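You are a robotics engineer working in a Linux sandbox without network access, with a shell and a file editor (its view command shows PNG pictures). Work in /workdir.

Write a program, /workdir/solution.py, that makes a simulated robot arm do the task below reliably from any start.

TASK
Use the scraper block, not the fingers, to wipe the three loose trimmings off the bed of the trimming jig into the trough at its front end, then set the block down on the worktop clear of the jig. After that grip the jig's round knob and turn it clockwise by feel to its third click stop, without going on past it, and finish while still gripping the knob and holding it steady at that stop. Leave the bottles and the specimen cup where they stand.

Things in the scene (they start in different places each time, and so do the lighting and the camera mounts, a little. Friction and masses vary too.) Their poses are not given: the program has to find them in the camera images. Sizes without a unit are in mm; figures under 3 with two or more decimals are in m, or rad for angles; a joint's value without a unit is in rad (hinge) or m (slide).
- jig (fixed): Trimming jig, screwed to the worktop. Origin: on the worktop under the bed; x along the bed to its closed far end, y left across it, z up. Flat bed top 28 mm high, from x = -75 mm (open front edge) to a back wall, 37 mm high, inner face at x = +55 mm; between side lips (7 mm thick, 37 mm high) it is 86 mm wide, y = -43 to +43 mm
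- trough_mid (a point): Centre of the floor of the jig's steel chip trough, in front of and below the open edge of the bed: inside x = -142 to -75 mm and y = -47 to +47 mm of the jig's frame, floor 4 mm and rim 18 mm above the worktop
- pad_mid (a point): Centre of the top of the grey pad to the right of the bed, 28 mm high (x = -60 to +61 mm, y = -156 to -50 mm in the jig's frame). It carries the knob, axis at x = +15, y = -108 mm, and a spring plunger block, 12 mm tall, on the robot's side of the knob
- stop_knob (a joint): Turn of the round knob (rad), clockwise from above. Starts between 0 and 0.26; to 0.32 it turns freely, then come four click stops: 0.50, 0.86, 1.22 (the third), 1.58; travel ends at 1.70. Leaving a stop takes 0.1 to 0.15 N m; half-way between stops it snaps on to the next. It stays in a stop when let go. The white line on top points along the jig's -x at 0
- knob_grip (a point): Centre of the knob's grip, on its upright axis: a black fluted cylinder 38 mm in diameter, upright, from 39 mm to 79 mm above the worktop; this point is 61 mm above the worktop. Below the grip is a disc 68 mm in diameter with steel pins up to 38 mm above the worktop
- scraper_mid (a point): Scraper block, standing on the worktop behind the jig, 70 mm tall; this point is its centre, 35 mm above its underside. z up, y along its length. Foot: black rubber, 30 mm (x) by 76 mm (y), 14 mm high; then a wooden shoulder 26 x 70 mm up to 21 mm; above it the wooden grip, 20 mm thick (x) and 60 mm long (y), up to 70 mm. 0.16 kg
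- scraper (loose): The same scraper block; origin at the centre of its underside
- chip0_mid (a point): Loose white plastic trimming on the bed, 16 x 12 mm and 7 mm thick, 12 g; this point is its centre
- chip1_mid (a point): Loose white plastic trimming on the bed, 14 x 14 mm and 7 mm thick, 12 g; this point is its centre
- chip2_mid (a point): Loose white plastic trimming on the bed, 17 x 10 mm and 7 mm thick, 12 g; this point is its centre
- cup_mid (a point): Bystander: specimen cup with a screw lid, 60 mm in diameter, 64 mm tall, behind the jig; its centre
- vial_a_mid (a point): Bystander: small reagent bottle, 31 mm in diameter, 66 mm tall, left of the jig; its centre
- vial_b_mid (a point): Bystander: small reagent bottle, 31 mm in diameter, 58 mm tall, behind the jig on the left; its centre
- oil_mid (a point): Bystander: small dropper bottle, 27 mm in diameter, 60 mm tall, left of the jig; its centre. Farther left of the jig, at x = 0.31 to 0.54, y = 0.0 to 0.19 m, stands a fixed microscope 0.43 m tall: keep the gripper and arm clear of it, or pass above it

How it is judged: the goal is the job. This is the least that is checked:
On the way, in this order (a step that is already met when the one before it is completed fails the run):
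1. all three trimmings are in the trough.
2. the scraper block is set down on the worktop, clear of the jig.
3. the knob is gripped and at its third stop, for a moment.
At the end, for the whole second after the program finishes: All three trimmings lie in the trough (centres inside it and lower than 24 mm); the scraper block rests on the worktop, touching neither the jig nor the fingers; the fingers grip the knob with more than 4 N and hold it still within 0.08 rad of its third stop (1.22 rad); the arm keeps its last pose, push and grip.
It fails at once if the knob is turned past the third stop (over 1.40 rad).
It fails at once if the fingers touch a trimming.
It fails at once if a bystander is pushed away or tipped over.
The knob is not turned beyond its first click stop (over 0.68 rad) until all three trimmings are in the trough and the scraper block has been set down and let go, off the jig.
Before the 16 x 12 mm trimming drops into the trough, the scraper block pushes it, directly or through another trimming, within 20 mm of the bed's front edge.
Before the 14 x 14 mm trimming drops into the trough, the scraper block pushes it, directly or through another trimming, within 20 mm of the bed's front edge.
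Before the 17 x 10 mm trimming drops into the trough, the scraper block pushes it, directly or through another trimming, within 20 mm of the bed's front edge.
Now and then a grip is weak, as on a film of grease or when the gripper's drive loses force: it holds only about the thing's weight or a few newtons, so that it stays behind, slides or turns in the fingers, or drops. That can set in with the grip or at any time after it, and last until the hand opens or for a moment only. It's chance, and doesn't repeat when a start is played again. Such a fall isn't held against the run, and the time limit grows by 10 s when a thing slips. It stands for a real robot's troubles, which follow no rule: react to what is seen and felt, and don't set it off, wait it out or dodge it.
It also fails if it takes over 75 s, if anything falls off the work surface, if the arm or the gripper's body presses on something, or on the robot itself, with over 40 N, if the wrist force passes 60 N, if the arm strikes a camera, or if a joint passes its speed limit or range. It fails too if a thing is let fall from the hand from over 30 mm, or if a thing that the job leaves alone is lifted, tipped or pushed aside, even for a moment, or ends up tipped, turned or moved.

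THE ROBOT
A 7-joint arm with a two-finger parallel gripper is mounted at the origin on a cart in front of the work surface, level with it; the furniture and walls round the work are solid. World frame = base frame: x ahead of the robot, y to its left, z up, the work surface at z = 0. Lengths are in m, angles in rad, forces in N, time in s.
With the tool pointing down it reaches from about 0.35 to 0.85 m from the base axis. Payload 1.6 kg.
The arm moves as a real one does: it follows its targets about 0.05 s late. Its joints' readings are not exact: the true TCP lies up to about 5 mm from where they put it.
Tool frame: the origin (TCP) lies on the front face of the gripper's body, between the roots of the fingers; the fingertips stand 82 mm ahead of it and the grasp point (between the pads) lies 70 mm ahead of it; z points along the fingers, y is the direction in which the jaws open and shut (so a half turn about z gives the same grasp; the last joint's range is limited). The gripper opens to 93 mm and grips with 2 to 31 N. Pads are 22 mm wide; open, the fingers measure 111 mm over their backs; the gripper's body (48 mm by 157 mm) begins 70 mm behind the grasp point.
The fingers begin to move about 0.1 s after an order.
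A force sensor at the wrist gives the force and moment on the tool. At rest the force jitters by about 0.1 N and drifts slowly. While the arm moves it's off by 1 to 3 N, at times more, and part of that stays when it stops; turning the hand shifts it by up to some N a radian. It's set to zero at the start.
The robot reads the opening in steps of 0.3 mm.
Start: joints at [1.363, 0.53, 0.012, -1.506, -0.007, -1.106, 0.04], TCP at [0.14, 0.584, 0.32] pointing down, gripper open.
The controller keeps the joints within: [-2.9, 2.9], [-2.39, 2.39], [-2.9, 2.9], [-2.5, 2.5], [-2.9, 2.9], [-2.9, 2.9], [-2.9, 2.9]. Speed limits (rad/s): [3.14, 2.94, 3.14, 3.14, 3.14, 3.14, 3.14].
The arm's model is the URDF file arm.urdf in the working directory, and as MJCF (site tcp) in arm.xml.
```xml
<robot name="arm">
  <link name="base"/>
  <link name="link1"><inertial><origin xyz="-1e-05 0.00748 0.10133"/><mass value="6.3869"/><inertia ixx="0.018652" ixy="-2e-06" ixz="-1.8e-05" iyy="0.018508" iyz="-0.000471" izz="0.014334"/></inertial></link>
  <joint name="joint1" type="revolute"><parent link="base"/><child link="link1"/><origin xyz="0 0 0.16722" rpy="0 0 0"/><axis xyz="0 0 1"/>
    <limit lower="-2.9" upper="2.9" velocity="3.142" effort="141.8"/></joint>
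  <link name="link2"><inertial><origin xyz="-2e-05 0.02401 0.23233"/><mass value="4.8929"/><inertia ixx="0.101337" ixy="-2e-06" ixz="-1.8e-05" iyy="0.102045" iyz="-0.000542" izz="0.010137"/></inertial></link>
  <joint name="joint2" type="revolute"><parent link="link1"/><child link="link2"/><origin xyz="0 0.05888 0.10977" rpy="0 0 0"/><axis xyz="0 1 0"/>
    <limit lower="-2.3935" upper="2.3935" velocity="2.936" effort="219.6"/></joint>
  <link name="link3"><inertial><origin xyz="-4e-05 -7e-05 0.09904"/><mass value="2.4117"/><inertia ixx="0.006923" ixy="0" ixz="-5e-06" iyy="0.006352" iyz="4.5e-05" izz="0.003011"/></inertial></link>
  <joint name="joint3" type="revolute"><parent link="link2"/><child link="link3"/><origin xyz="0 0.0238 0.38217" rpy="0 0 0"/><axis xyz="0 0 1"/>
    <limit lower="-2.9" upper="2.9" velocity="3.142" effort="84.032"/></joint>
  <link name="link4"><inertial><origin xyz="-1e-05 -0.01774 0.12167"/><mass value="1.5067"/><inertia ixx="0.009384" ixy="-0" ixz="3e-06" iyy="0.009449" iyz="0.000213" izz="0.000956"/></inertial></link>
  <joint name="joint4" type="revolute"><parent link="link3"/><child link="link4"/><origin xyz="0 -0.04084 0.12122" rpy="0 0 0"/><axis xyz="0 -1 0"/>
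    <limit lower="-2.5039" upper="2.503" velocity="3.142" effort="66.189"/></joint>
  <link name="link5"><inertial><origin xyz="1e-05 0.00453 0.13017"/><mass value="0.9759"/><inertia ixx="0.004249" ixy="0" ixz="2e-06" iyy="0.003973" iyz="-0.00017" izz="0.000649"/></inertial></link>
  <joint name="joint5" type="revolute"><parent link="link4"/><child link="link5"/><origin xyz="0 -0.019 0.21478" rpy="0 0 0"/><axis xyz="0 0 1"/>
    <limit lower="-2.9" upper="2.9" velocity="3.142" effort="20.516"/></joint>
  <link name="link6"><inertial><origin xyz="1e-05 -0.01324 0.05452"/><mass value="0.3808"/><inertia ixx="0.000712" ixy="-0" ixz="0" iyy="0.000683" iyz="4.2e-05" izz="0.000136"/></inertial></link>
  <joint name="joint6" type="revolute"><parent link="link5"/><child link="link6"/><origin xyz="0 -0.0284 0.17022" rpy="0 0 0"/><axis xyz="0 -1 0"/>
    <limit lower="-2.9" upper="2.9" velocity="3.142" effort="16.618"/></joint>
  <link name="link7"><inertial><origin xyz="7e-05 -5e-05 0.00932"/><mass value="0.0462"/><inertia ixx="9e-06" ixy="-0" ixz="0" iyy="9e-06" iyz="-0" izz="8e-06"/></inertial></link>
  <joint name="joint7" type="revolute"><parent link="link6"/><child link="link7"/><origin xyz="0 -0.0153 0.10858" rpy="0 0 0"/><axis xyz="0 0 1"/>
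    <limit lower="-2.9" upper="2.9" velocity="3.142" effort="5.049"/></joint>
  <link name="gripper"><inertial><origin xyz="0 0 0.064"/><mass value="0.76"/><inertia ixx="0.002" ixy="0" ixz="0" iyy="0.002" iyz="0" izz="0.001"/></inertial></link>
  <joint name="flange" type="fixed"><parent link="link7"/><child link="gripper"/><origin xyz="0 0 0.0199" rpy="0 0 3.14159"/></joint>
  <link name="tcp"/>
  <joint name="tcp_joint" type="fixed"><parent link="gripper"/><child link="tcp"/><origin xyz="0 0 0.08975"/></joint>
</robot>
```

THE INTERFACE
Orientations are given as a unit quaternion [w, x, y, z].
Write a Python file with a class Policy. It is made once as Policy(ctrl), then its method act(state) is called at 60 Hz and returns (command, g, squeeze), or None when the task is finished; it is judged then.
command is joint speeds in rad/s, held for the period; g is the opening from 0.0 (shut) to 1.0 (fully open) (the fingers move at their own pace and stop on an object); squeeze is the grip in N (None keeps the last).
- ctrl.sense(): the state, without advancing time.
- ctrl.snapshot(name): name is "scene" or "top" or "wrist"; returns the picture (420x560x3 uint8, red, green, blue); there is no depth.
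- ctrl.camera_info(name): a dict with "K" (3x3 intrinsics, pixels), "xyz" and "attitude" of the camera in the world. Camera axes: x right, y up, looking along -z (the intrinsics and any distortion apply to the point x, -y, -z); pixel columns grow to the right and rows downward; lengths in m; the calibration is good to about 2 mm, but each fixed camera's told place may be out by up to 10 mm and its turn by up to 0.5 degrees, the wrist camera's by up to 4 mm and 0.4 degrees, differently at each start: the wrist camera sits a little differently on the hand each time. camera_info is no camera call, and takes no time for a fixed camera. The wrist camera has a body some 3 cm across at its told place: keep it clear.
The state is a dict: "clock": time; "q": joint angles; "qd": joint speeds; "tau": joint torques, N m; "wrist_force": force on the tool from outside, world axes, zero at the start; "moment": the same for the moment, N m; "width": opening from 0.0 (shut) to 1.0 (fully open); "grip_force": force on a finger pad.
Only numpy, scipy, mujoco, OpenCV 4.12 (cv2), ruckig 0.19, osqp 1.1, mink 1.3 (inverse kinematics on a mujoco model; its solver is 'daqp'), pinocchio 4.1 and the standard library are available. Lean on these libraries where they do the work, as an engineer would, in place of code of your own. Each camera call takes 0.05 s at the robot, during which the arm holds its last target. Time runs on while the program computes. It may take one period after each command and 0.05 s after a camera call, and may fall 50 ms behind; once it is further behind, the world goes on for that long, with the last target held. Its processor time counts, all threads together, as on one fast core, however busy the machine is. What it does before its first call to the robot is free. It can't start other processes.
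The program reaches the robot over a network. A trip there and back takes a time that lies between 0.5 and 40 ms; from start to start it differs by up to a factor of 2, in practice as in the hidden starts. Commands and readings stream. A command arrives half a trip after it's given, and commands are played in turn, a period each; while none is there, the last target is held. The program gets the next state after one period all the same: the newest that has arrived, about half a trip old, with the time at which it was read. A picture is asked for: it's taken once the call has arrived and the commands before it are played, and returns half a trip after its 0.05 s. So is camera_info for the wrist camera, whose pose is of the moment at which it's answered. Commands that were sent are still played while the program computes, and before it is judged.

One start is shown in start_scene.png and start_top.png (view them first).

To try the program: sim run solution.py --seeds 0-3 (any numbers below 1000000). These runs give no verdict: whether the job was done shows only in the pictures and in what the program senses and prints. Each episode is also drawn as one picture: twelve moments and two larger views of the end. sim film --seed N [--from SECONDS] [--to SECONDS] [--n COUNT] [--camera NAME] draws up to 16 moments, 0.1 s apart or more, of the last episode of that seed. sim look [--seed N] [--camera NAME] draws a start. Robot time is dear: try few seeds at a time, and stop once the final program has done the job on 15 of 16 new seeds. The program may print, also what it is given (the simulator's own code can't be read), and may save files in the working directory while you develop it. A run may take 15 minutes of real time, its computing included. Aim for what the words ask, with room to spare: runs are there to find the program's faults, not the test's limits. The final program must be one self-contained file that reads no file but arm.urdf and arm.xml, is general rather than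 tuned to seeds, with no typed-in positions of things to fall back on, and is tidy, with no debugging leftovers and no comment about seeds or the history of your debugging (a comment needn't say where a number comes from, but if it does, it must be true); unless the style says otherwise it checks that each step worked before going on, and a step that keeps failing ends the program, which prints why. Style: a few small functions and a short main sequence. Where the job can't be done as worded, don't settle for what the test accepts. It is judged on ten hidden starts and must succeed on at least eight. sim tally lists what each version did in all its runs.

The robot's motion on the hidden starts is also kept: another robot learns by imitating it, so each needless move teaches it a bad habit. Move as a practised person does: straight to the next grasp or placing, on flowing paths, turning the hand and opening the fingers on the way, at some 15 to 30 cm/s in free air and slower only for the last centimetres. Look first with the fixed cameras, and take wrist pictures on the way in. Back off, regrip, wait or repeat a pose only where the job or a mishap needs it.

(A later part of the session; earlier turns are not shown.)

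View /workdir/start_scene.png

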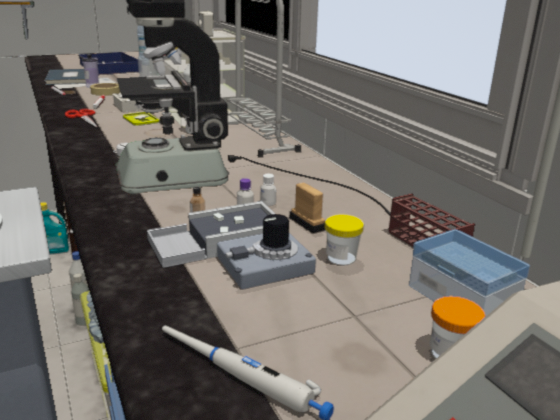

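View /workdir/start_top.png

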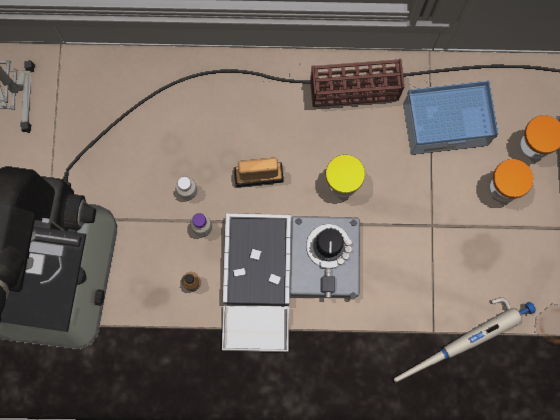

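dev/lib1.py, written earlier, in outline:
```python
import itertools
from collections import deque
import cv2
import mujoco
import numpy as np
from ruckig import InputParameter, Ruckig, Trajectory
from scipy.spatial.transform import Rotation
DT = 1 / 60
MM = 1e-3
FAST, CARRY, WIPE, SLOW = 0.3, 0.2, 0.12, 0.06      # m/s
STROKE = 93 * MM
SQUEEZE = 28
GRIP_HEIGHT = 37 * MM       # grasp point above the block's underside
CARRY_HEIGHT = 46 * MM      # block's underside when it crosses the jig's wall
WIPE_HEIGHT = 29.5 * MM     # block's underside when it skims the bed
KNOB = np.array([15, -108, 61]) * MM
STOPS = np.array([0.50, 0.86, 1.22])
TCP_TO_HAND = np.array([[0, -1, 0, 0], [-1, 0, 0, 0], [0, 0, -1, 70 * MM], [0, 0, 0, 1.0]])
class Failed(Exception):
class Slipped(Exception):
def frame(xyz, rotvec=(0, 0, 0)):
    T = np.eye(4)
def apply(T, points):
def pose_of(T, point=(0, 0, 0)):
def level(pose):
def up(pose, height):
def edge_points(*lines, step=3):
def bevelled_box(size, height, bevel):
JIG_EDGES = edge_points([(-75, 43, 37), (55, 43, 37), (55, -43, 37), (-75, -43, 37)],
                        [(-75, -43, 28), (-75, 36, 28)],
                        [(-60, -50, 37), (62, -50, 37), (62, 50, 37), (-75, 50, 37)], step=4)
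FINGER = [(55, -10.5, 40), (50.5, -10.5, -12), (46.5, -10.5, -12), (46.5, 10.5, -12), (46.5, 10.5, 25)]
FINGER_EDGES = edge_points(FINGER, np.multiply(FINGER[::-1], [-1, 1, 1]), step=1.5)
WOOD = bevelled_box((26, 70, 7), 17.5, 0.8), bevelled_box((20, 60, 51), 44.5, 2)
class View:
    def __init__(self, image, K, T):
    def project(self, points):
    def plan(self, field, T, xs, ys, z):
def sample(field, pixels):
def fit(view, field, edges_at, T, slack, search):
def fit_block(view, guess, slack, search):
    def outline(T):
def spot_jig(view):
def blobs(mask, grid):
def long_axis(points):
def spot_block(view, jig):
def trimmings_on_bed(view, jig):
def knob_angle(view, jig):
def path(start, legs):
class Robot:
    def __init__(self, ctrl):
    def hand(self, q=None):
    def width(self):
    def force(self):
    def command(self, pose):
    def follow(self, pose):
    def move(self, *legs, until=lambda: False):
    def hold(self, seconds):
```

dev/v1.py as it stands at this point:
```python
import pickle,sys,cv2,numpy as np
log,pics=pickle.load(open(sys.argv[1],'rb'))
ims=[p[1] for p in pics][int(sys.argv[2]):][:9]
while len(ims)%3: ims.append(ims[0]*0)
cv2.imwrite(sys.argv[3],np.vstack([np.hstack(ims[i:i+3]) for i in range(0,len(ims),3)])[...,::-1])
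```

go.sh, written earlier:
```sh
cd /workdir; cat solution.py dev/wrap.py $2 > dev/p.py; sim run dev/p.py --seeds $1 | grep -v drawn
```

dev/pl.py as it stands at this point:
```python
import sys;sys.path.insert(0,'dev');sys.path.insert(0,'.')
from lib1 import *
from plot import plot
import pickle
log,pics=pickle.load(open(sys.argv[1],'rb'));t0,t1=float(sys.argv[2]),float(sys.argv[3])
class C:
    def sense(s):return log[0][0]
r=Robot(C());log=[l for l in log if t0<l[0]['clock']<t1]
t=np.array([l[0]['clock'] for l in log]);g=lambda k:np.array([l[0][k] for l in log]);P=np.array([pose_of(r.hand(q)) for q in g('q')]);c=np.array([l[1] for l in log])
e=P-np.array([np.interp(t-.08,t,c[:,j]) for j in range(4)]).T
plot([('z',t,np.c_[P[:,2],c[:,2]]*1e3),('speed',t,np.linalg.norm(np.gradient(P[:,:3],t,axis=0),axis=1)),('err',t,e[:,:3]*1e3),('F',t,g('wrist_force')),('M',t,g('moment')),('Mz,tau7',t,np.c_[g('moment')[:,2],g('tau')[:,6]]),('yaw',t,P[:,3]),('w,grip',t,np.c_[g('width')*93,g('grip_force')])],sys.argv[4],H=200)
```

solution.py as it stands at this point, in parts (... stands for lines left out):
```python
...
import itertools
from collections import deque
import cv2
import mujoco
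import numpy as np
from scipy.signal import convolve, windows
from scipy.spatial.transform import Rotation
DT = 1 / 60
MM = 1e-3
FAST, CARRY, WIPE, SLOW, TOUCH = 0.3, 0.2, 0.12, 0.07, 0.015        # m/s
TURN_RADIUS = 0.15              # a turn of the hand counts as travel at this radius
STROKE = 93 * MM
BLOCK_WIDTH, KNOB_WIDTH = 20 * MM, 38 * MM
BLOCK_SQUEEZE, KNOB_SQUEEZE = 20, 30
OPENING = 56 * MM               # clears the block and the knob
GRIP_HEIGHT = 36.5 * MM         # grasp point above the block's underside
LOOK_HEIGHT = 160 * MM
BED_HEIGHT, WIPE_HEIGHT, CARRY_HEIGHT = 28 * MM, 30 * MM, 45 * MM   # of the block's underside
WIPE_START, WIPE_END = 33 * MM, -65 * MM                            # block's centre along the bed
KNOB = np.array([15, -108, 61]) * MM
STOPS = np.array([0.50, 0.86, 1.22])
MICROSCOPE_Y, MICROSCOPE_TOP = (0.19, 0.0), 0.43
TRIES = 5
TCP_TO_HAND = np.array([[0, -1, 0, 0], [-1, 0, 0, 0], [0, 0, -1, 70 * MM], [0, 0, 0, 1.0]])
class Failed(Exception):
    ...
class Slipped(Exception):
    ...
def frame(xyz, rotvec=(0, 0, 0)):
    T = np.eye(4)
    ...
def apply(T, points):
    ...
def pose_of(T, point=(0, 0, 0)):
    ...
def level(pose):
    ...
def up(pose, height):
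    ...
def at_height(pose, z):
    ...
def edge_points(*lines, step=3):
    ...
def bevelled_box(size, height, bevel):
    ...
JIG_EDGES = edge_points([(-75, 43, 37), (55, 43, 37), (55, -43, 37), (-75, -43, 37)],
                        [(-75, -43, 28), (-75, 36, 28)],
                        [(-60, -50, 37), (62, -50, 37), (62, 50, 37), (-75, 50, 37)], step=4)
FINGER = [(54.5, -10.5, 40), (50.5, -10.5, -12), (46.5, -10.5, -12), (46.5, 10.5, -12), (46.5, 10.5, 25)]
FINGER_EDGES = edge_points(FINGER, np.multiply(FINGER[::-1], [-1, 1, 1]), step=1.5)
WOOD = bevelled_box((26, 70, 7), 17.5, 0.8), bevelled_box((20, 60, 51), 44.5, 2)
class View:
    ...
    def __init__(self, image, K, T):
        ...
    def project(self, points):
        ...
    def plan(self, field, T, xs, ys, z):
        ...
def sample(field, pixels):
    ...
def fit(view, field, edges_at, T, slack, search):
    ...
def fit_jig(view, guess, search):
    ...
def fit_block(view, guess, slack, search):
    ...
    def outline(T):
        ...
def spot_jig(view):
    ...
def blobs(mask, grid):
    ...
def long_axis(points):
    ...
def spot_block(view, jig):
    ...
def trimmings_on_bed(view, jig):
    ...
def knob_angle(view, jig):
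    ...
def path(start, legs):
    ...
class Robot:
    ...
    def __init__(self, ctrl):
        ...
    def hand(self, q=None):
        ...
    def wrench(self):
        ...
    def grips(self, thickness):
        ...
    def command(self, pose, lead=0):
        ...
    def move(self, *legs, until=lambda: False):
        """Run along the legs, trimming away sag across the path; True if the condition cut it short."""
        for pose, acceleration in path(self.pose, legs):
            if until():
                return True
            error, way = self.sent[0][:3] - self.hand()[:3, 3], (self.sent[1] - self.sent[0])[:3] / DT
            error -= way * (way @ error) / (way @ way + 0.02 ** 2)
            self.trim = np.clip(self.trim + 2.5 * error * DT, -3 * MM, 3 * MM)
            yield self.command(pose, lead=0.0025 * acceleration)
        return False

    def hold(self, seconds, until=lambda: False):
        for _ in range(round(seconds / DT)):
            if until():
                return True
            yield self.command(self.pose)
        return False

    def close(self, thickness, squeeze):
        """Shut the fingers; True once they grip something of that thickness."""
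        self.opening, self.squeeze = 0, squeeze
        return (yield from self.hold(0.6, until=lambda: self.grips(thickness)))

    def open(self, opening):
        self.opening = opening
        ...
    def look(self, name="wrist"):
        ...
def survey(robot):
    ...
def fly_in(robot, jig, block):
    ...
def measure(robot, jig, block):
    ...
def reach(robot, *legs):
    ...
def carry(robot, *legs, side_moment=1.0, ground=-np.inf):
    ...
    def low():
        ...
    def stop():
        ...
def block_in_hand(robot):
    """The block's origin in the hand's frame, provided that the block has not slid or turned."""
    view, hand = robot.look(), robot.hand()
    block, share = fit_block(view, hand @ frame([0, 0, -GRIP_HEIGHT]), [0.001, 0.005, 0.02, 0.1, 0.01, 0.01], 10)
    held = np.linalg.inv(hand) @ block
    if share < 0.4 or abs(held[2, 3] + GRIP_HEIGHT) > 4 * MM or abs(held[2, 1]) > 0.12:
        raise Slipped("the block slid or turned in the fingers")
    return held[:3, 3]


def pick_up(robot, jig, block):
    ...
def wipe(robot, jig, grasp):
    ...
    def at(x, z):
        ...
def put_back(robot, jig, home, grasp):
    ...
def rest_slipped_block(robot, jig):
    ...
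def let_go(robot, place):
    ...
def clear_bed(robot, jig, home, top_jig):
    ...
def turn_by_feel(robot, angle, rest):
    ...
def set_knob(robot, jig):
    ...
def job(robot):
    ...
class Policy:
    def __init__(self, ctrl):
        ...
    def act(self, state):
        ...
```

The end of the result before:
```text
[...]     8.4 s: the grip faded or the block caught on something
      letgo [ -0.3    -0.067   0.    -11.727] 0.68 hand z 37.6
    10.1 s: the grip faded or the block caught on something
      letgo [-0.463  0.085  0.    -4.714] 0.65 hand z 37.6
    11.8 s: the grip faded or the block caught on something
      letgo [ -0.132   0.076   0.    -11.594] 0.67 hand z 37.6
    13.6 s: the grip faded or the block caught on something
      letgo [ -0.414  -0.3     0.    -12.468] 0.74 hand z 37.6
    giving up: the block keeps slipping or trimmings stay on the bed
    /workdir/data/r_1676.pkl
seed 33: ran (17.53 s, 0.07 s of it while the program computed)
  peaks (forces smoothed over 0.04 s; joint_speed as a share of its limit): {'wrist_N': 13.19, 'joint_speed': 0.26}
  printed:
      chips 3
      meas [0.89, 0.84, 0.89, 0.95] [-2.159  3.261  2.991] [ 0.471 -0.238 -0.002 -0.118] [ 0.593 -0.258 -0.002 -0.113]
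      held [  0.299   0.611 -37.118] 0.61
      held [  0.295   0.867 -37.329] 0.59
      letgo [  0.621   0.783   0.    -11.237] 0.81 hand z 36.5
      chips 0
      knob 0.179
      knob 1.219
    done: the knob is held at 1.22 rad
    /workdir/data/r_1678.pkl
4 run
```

```bash
cd /workdir; sed -i 's/from lib1 import/from solution import/' dev/pl.py; python3 - <<'E'
import pickle,numpy as np
np.set_printoptions(precision=2,suppress=True,linewidth=200)
for f,a,b in(('1676',6.2,6.7),('1676',8.1,8.5),('1673',6.0,6.8),('1673',8.3,8.7)):
    log,_=pickle.load(open(f'data/r_{f}.pkl','rb'));print(f)
    for st,p,q,g in log:
        if a<st['clock']<b: print(round(st['clock'],3),round(p[2]*1e3,1),round(g,2),round(st['width']*93,1),round(st['grip_force'],1),st['wrist_force'],st['moment'])
E
python3 dev/pl.py data/r_1674.pkl 3.5 30 pics/c.png
```

View /workdir/pics/c.png

```text
1676
6.217 32.7 0.0 56.1 0.0 [0.27 1.89 0.05] [-0.01  0.01 -0.02]
6.233 32.7 0.0 56.1 0.0 [ 0.2   2.05 -0.16] [-0.01  0.01 -0.02]
6.25 32.7 0.0 56.1 0.0 [0.18 1.98 0.03] [-0.02  0.   -0.01]
6.267 32.7 0.0 54.9 0.0 [0.21 2.01 0.13] [-0.01  0.01 -0.02]
6.283 32.7 0.0 52.5 0.0 [0.2  2.03 0.12] [-0.01  0.   -0.02]
6.3 32.7 0.0 49.5 0.0 [0.27 2.12 0.19] [-0.01  0.   -0.02]
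6.317 32.7 0.0 45.9 0.0 [0.13 2.12 0.21] [-0.01  0.   -0.02]
6.333 32.7 0.0 41.8 0.0 [0.25 2.36 0.09] [-0.01  0.   -0.02]
6.35 32.7 0.0 37.6 0.0 [0.37 2.22 0.12] [-0.02  0.01 -0.02]
6.367 32.7 0.0 33.1 0.0 [0.16 2.35 0.09] [-0.02  0.01 -0.01]
6.383 32.7 0.0 28.3 1.5 [ 0.78  2.04 -0.16] [-0.04  0.29 -0.03]
6.4 32.7 0.0 24.5 22.8 [-1.06  2.55  3.63] [ 0.04  0.37 -0.  ]
6.417 32.7 0.0 23.6 28.9 [-0.42  2.28  4.96] [ 0.01  0.11 -0.02]
6.433 32.7 0.0 23.3 31.9 [-1.6   3.19  7.43] [ 0.19  0.26 -0.02]
6.45 32.7 0.0 23.0 30.8 [-1.66  2.65  5.61] [ 0.07  0.28 -0.02]
6.467 32.7 0.0 22.4 27.5 [-4.99  4.95 18.46] [ 0.52  0.75 -0.  ]
6.483 32.7 0.0 20.0 26.8 [0.7  3.44 8.22] [ 0.17 -0.07 -0.04]
6.5 32.7 0.0 20.0 34.0 [-2.96  5.69 16.79] [0.67 0.89 0.01]
6.517 32.7 0.0 20.0 27.3 [-2.19  2.52  3.06] [ 0.07  0.47 -0.02]
6.533 32.7 0.0 20.0 27.5 [-1.31  2.19  3.17] [ 0.01  0.29 -0.04]
6.55 32.7 0.0 20.0 28.7 [-0.66  2.43  6.7 ] [ 0.04  0.22 -0.04]
6.567 32.7 0.0 20.0 28.6 [-1.01  2.64  7.86] [ 0.09  0.32 -0.03]
6.583 32.7 0.0 20.0 24.9 [-1.22  2.89 12.44] [ 0.1   0.42 -0.1 ]
6.6 32.7 0.0 20.0 16.0 [-1.13  2.91 13.46] [ 0.1   0.33 -0.06]
6.617 32.7 0.0 20.0 11.0 [-1.    2.67 13.59] [ 0.1   0.3  -0.05]
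6.633 32.7 0.0 20.0 8.5 [-1.23  2.78 12.21] [ 0.1   0.33 -0.04]
6.65 32.7 0.0 20.0 7.5 [-1.41  2.85 11.76] [ 0.11  0.34 -0.03]
6.667 32.7 0.0 20.0 7.0 [-1.45  2.97 11.74] [ 0.11  0.35 -0.04]
6.683 32.7 0.0 20.0 6.6 [-1.63  2.88 11.55] [ 0.1   0.36 -0.03]
1676
8.117 32.7 0.0 56.1 0.0 [0.11 2.31 0.05] [-0.   -0.   -0.02]
8.133 32.7 0.0 56.1 0.0 [-0.11  2.3  -0.02] [ 0.    0.01 -0.02]
8.15 32.7 0.0 56.1 0.0 [-0.02  2.14  0.05] [-0.01  0.02 -0.02]
8.167 32.7 0.0 56.1 0.0 [0.08 1.99 0.12] [-0.    0.   -0.01]
8.183 32.7 0.0 56.1 0.0 [0.09 2.08 0.1 ] [-0.01  0.   -0.02]
8.2 32.7 0.0 54.9 0.0 [0.11 2.15 0.15] [-0.01  0.   -0.02]
8.217 32.7 0.0 52.5 0.0 [0.1  2.26 0.13] [-0.01  0.   -0.01]
8.233 32.7 0.0 49.5 0.0 [0.07 2.03 0.03] [-0.01 -0.   -0.03]
8.25 32.7 0.0 45.9 0.0 [-0.01  2.13 -0.01] [-0.01  0.01 -0.02]
8.267 32.7 0.0 41.8 0.0 [ 0.    2.11 -0.02] [-0.01 -0.   -0.02]
8.283 32.7 0.0 37.6 0.0 [ 0.13  2.05 -0.08] [-0.02 -0.   -0.01]
8.3 32.7 0.0 33.1 0.0 [ 0.12  2.04 -0.07] [-0.01 -0.01 -0.03]
8.317 32.7 0.0 28.3 0.0 [0.15 2.04 0.08] [-0.01  0.   -0.02]
8.333 32.7 0.0 24.8 20.4 [ 0.16  1.86 -0.27] [-0.03 -0.03 -0.02]
8.35 32.7 0.0 23.6 30.7 [-0.96  2.55  5.72] [0.09 0.1  0.01]
8.367 32.7 0.0 23.3 32.9 [-1.35  2.92  7.22] [0.18 0.23 0.01]
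8.383 32.7 0.0 23.0 31.0 [-1.2   2.78  4.29] [ 0.13  0.23 -0.  ]
8.4 32.7 0.0 20.0 40.0 [-16.41   9.42  58.43] [1.27 2.11 0.1 ]
8.417 32.7 0.0 20.0 39.0 [-1.79  6.98 33.48] [0.69 0.63 0.02]
8.433 32.7 0.0 20.0 26.0 [-2.97  2.59  0.4 ] [-0.07  0.4  -0.02]
8.45 32.7 0.0 20.0 25.9 [-0.12  2.46  0.15] [-0.06  0.08 -0.02]
8.467 32.7 0.0 20.0 26.6 [-1.5   3.39  0.99] [ 0.04  0.28 -0.03]
8.483 32.7 0.0 20.0 26.9 [-0.89  3.18  3.36] [ 0.16  0.29 -0.02]
1673
6.008 33.4 0.6 56.1 0.0 [ 0.33 -2.31  0.3 ] [ 0.02  0.04 -0.05]
6.025 33.2 0.6 56.1 0.0 [ 0.41 -2.2   0.14] [ 0.02  0.01 -0.05]
6.042 33.1 0.6 56.1 0.0 [ 0.93 -2.02 -0.15] [ 0.02  0.02 -0.05]
6.058 33.0 0.6 56.1 0.0 [ 1.23 -2.33  0.6 ] [-0.    0.01 -0.05]
6.075 32.9 0.6 56.1 0.0 [ 0.74 -1.69  0.54] [ 0.02  0.01 -0.05]
6.092 32.8 0.6 56.1 0.0 [ 0.93 -2.25  0.35] [ 0.01  0.01 -0.05]
6.108 32.8 0.6 56.1 0.0 [ 1.18 -2.08 -0.1 ] [ 0.02  0.01 -0.05]
6.125 32.8 0.6 56.1 0.0 [ 1.14 -1.86  0.06] [ 0.01  0.01 -0.05]
6.142 32.8 0.0 56.1 0.0 [ 1.12 -1.71  0.22] [ 0.01  0.01 -0.05]
6.158 32.8 0.0 56.1 0.0 [ 1.21 -1.9   0.23] [ 0.02 -0.   -0.05]
6.175 32.8 0.0 56.1 0.0 [ 1.12 -1.69  0.04] [ 0.01  0.01 -0.04]
6.192 32.8 0.0 56.1 0.0 [ 0.99 -1.69  0.06] [ 0.02  0.02 -0.04]
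6.208 32.8 0.0 56.1 0.0 [ 1.19 -1.8   0.1 ] [ 0.02  0.01 -0.05]
6.225 32.8 0.0 56.1 0.0 [ 1.19 -1.72  0.06] [ 0.02  0.02 -0.05]
6.242 32.8 0.0 56.1 0.0 [ 1.16 -1.8  -0.08] [ 0.02  0.02 -0.04]
6.258 32.8 0.0 56.1 0.0 [ 1.27 -1.74 -0.  ] [ 0.02  0.02 -0.06]
6.275 32.8 0.0 54.9 0.0 [ 1.22 -1.68 -0.03] [ 0.02  0.01 -0.05]
6.292 32.8 0.0 52.5 0.0 [ 1.09 -1.86  0.1 ] [ 0.03  0.02 -0.05]
6.308 32.8 0.0 49.5 0.0 [ 1.15 -1.75 -0.02] [ 0.01  0.02 -0.04]
6.325 32.8 0.0 45.9 0.0 [ 1.22 -1.73  0.02] [ 0.02  0.02 -0.05]
6.342 32.8 0.0 41.8 0.0 [ 1.2  -1.73  0.02] [ 0.02  0.02 -0.05]
6.358 32.8 0.0 37.6 0.0 [ 1.26 -1.75  0.03] [ 0.01  0.01 -0.05]
6.375 32.8 0.0 33.1 0.0 [ 1.25 -1.79  0.06] [ 0.03  0.01 -0.05]
6.392 32.8 0.0 28.3 1.5 [-2.14 -0.64  0.92] [ 0.21  0.63 -0.02]
6.408 32.8 0.0 25.1 20.3 [ 1.31 -1.64 -1.38] [-0.01  0.04 -0.03]
6.425 32.8 0.0 24.8 20.0 [ 0.74 -1.4  -1.22] [ 0.03  0.04 -0.04]
6.442 32.8 0.0 24.8 20.0 [ 0.81 -1.19 -0.77] [ 0.06  0.11 -0.03]
6.458 32.8 0.0 24.5 20.0 [ 0.96 -1.32 -1.11] [ 0.05  0.07 -0.05]
6.475 32.8 0.0 24.5 20.0 [ 0.97 -1.26 -0.98] [ 0.03  0.07 -0.04]
6.492 32.8 0.0 24.5 20.0 [ 0.94 -1.29 -0.94] [ 0.05  0.06 -0.04]
6.508 32.8 0.0 24.5 20.0 [ 0.87 -1.51 -0.98] [ 0.04  0.07 -0.04]
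6.525 32.8 0.0 24.5 20.0 [ 1.02 -1.29 -1.01] [ 0.04  0.07 -0.03]
6.542 32.8 0.0 24.5 20.0 [ 1.02 -1.33 -0.91] [ 0.05  0.06 -0.04]
6.558 32.8 0.0 24.5 20.0 [ 0.97 -1.29 -0.91] [ 0.05  0.06 -0.04]
6.575 32.8 0.0 24.5 20.0 [ 0.98 -1.36 -0.98] [ 0.04  0.06 -0.04]
6.592 32.8 0.0 24.5 20.0 [ 0.89 -1.34 -0.93] [ 0.04  0.06 -0.04]
6.608 32.8 0.0 24.5 20.0 [ 0.93 -1.31 -0.98] [ 0.06  0.07 -0.03]
6.625 32.8 0.0 24.5 20.0 [ 0.91 -1.29 -1.12] [ 0.05  0.05 -0.03]
6.642 32.8 0.0 24.5 20.0 [ 0.97 -1.42 -1.07] [ 0.03  0.06 -0.04]
6.658 32.8 0.0 24.5 20.0 [ 0.91 -1.45 -0.96] [ 0.04  0.06 -0.04]
6.675 32.8 0.0 24.5 20.0 [ 1.02 -1.37 -0.98] [ 0.04  0.06 -0.05]
6.692 32.8 0.0 24.5 20.0 [ 1.02 -1.31 -0.98] [ 0.05  0.06 -0.05]
6.708 32.8 0.0 24.5 20.0 [ 0.93 -1.45 -0.94] [ 0.04  0.07 -0.03]
6.725 32.8 0.0 24.5 20.0 [ 1.01 -1.42 -1.02] [ 0.05  0.06 -0.04]
6.742 32.8 0.0 24.5 20.0 [ 0.98 -1.4  -0.96] [ 0.05  0.06 -0.05]
6.758 32.8 0.0 24.5 20.0 [ 0.99 -1.43 -1.03] [ 0.04  0.06 -0.04]
6.775 32.8 0.0 24.5 20.0 [ 0.96 -1.3  -1.  ] [ 0.04  0.06 -0.04]
6.792 32.8 0.0 24.5 20.0 [ 0.93 -1.35 -1.  ] [ 0.05  0.06 -0.04]
1673
8.308 32.8 0.0 56.1 0.0 [ 0.88 -1.79  0.01] [ 0.03  0.02 -0.06]
8.325 32.8 0.0 56.1 0.0 [ 1.18 -1.9   0.02] [ 0.02  0.02 -0.04]
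8.342 32.8 0.0 56.1 0.0 [ 1.   -1.61  0.14] [ 0.03  0.01 -0.04]
8.358 32.8 0.0 56.1 0.0 [ 0.95 -1.56  0.08] [ 0.02  0.02 -0.04]
8.375 32.8 0.0 56.1 0.0 [ 1.33 -1.53 -0.1 ] [ 0.02  0.03 -0.05]
8.392 32.8 0.0 56.1 0.0 [ 1.21 -1.56 -0.08] [ 0.02  0.02 -0.04]
8.408 32.8 0.0 56.1 0.0 [ 1.31 -1.43  0.18] [ 0.02  0.01 -0.04]
8.425 32.8 0.0 56.1 0.0 [ 1.36 -1.44 -0.02] [ 0.02  0.02 -0.05]
8.442 32.8 0.0 54.9 0.0 [ 1.28 -1.6   0.12] [ 0.03  0.02 -0.05]
8.458 32.8 0.0 52.5 0.0 [ 1.36 -1.51 -0.09] [ 0.02  0.02 -0.05]
8.475 32.8 0.0 49.5 0.0 [ 1.27 -1.67 -0.09] [ 0.01  0.02 -0.05]
8.492 32.8 0.0 45.9 0.0 [ 1.31 -1.63 -0.08] [ 0.01  0.02 -0.04]
8.508 32.8 0.0 41.8 0.0 [ 1.29 -1.62 -0.13] [ 0.03  0.02 -0.04]
8.525 32.8 0.0 37.6 0.0 [ 1.34 -1.7  -0.12] [ 0.01  0.02 -0.05]
8.542 32.8 0.0 33.1 0.0 [ 1.33 -1.66 -0.12] [ 0.02  0.02 -0.05]
8.558 32.8 0.0 28.3 0.0 [ 1.36 -1.69 -0.03] [ 0.02  0.02 -0.04]
8.575 32.8 0.0 23.9 11.8 [-2.36 -0.17  2.01] [ 0.11  0.2  -0.04]
8.592 32.8 0.0 20.3 21.3 [-3.75  2.87 30.58] [ 0.86  1.05 -0.04]
8.608 32.8 0.0 20.0 34.3 [ 0.14  0.89 17.09] [0.32 0.27 0.02]
8.625 32.8 0.0 20.0 28.4 [-0.6  -1.42 -1.71] [-0.01  0.22 -0.05]
8.642 32.8 0.0 20.0 28.8 [ 2.61 -1.36 -0.93] [-0.01 -0.05 -0.06]
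8.658 32.8 0.0 20.0 29.2 [ 1.17 -1.22 -1.47] [ 0.05  0.04 -0.05]
8.675 32.8 0.0 20.0 29.2 [ 1.73 -1.62 -1.55] [ 0.02 -0.01 -0.05]
8.692 32.8 0.0 20.0 29.2 [ 1.   -1.74 -1.63] [ 0.03  0.05 -0.04]
```

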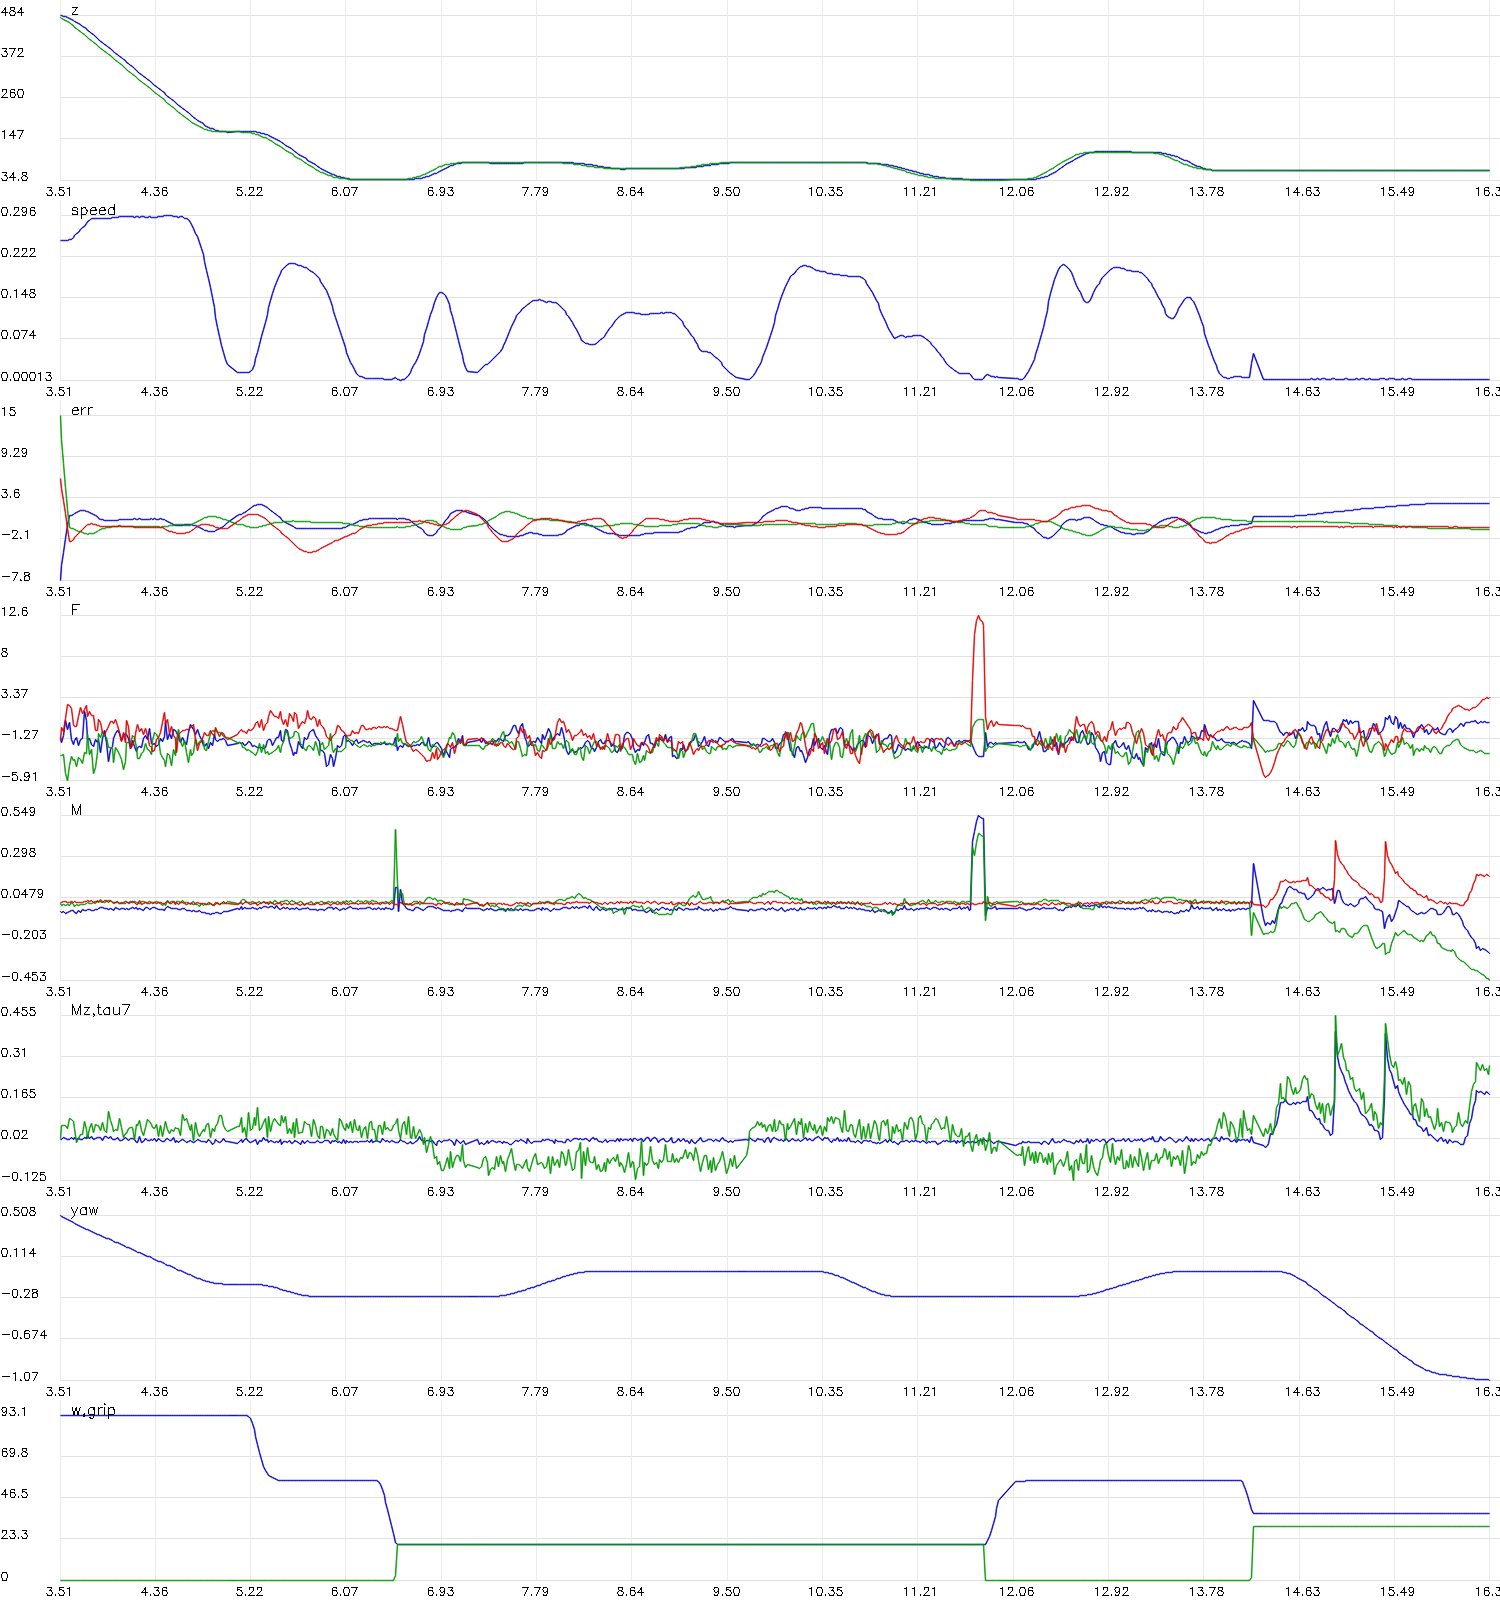

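```bash
cd /workdir; python3 - <<'E'
s=open('solution.py').read()
s=s.replace("GRIP_HEIGHT = 36.5 * MM         # grasp point above the block's underside","GRIP_HEIGHT = 43 * MM           # grasp point above the block's underside; the fingertips clear its shoulder")
s=s.replace('''        return (yield from self.hold(0.6, until=lambda: self.grips(thickness)))
''','''        yield from self.hold(0.6, until=lambda: self.grips(thickness))
        yield from self.hold(0.05)
        return self.grips(thickness)
''')
s=s.replace('''                return True
            yield self.command(self.pose)
        return False
''','''                return
            yield self.command(self.pose)
''')
s=s.replace("> 4 * MM or abs(held","> 5 * MM or abs(held")
open('solution.py','w').write(s)
E
cat > dev/inj.py <<'E'

_P2=Policy;_J={}
_ms2=measure
def measure(r,*a):
    j,b=yield from _ms2(r,*a);_J['j']=j;return j,b
class Policy(_P2):
    "loosens the fingers while reporting a firm grip, like grease"
    on=None;prev=None
    def act(s,st):
        r=s.r;w=st['width']*93
        if s.on and abs(w-s.on[1])<2.5: st=dict(st,grip_force=r.squeeze)
        o=super().act(st)
        if o is None or 'j' not in _J: return o
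        p=apply(np.linalg.inv(_J['j']),r.pose[:3])*1e3;v=p-(s.prev if s.prev is not None else p);s.prev=p
        yaw=pose_of(_J['j'])[3]-r.pose[3]
        if s.on and (o[1]>0 or st['clock']>s.on[0]): s.on=None
        if not s.on and INJ and o[1]==0 and st['grip_force']>5 and eval(INJ[0][0],dict(x=p[0],y=p[1],z=p[2],vx=v[0],yaw=yaw)):
            c,d=INJ.pop(0);s.on=(st['clock']+d,w);print('INJECT %.2f'%st['clock'],c,d)
        if s.on:
            if abs(w-s.on[1])<2.5 and (p[1]<-80 or p[2]<83 or p[0]<77 or st['clock']<s.on[0]-d_(s)+.2): return o[0],(s.on[1]+1.0)/93,o[2]
        return o
def d_(s): return 99
E
mk(){ (cat dev/inj.py; echo "INJ=$2") > dev/i$1.py; }
mk 1 "[('x>90',99),('x<-10 and vx<0',99),('x>-20 and x<20 and vx>0',99),('y<-80',99),('y<-80 and yaw>.6',.15)]"
mk 2 "[('x<105 and vx<0',99),('x<66 and vx<0',99),('x>50 and vx>0',99),('y<-80 and yaw>.9',99)]"
sh dev/go.sh 32 dev/i1.py; sh dev/go.sh 30 dev/i2.py
```

```text
seed 32: ran (30.32 s, 0.12 s of it while the program computed)
  peaks (forces smoothed over 0.04 s; joint_speed as a share of its limit): {'wrist_N': 23.99, 'joint_speed': 0.26}
  printed:
      chips 3
      meas [0.92, 0.89, 0.91, 0.9] [-1.503 -0.534  4.803] [ 0.452 -0.237 -0.004 -0.091] [ 0.579 -0.23  -0.004  0.002]
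    INJECT 6.38 x>90 99
    7.0 s: the grip faded or the block caught on something
      letgo [-1.754  1.838  0.    -9.46 ] 0.96 hand z 87.3
      held [  0.183  -0.518 -44.974] 0.74
    INJECT 12.48 x<-10 and vx<0 99
    13.4 s: the block slid or turned in the fingers
      letgo [ -0.267   0.803   0.    -11.244] 0.83 hand z 41.6
      held [  0.107  -0.34  -44.965] 0.69
    INJECT 16.76 x>-20 and x<20 and vx>0 99
    17.0 s: the grip faded or the block caught on something
      letgo [-1.922 -0.156  0.    -4.182] 0.83 hand z 40.8
      held [  0.146  -0.367 -44.549] 0.71
      letgo [ 0.473  0.3    0.    -8.179] 0.87 hand z 43.5
      chips 0
    INJECT 24.18 y<-80 99
      knob 0.257
      knob 0.252
    24.6 s: the grip on the knob gave way at 0.25 rad
      knob 0.258
    INJECT 26.36 y<-80 and yaw>.6 0.15
      knob 0.853
    26.8 s: the grip on the knob gave way at 0.85 rad
      knob 0.852
      knob 1.218
    done: the knob is held at 1.22 rad
    /workdir/data/r_1798.pkl
1 run
seed 30: ran (13.86 s, 0.07 s of it while the program computed)
  peaks (forces smoothed over 0.04 s; joint_speed as a share of its limit): {'wrist_N': 2.05, 'joint_speed': 0.22}
  printed:
      chips 3
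      meas [0.88, 0.75, 0.85, 0.92] [-2.317 -2.249  1.218] [ 0.458 -0.248 -0.004  0.024] [ 0.585 -0.231 -0.004 -0.28 ]
      held [  0.302   0.173 -42.895] 0.68
    INJECT 7.53 x<105 and vx<0 99
    9.6 s: the block slid or turned in the fingers
    giving up: the block has fallen over or out of sight
    /workdir/data/r_1821.pkl
1 run
```

```bash
cd /workdir; sim film --seed 30 --from 7.3 --to 13 --n 16 --camera scene; python3 dev/pl.py data/r_1821.pkl 6.5 30 pics/c.png; python3 dev/v1.py data/r_1821.pkl 1 pics/a.png
```

View /workdir/pics/a.png

View /workdir/pics/c.png

```text
picture: /workdir/pics/part_0_30.png
```

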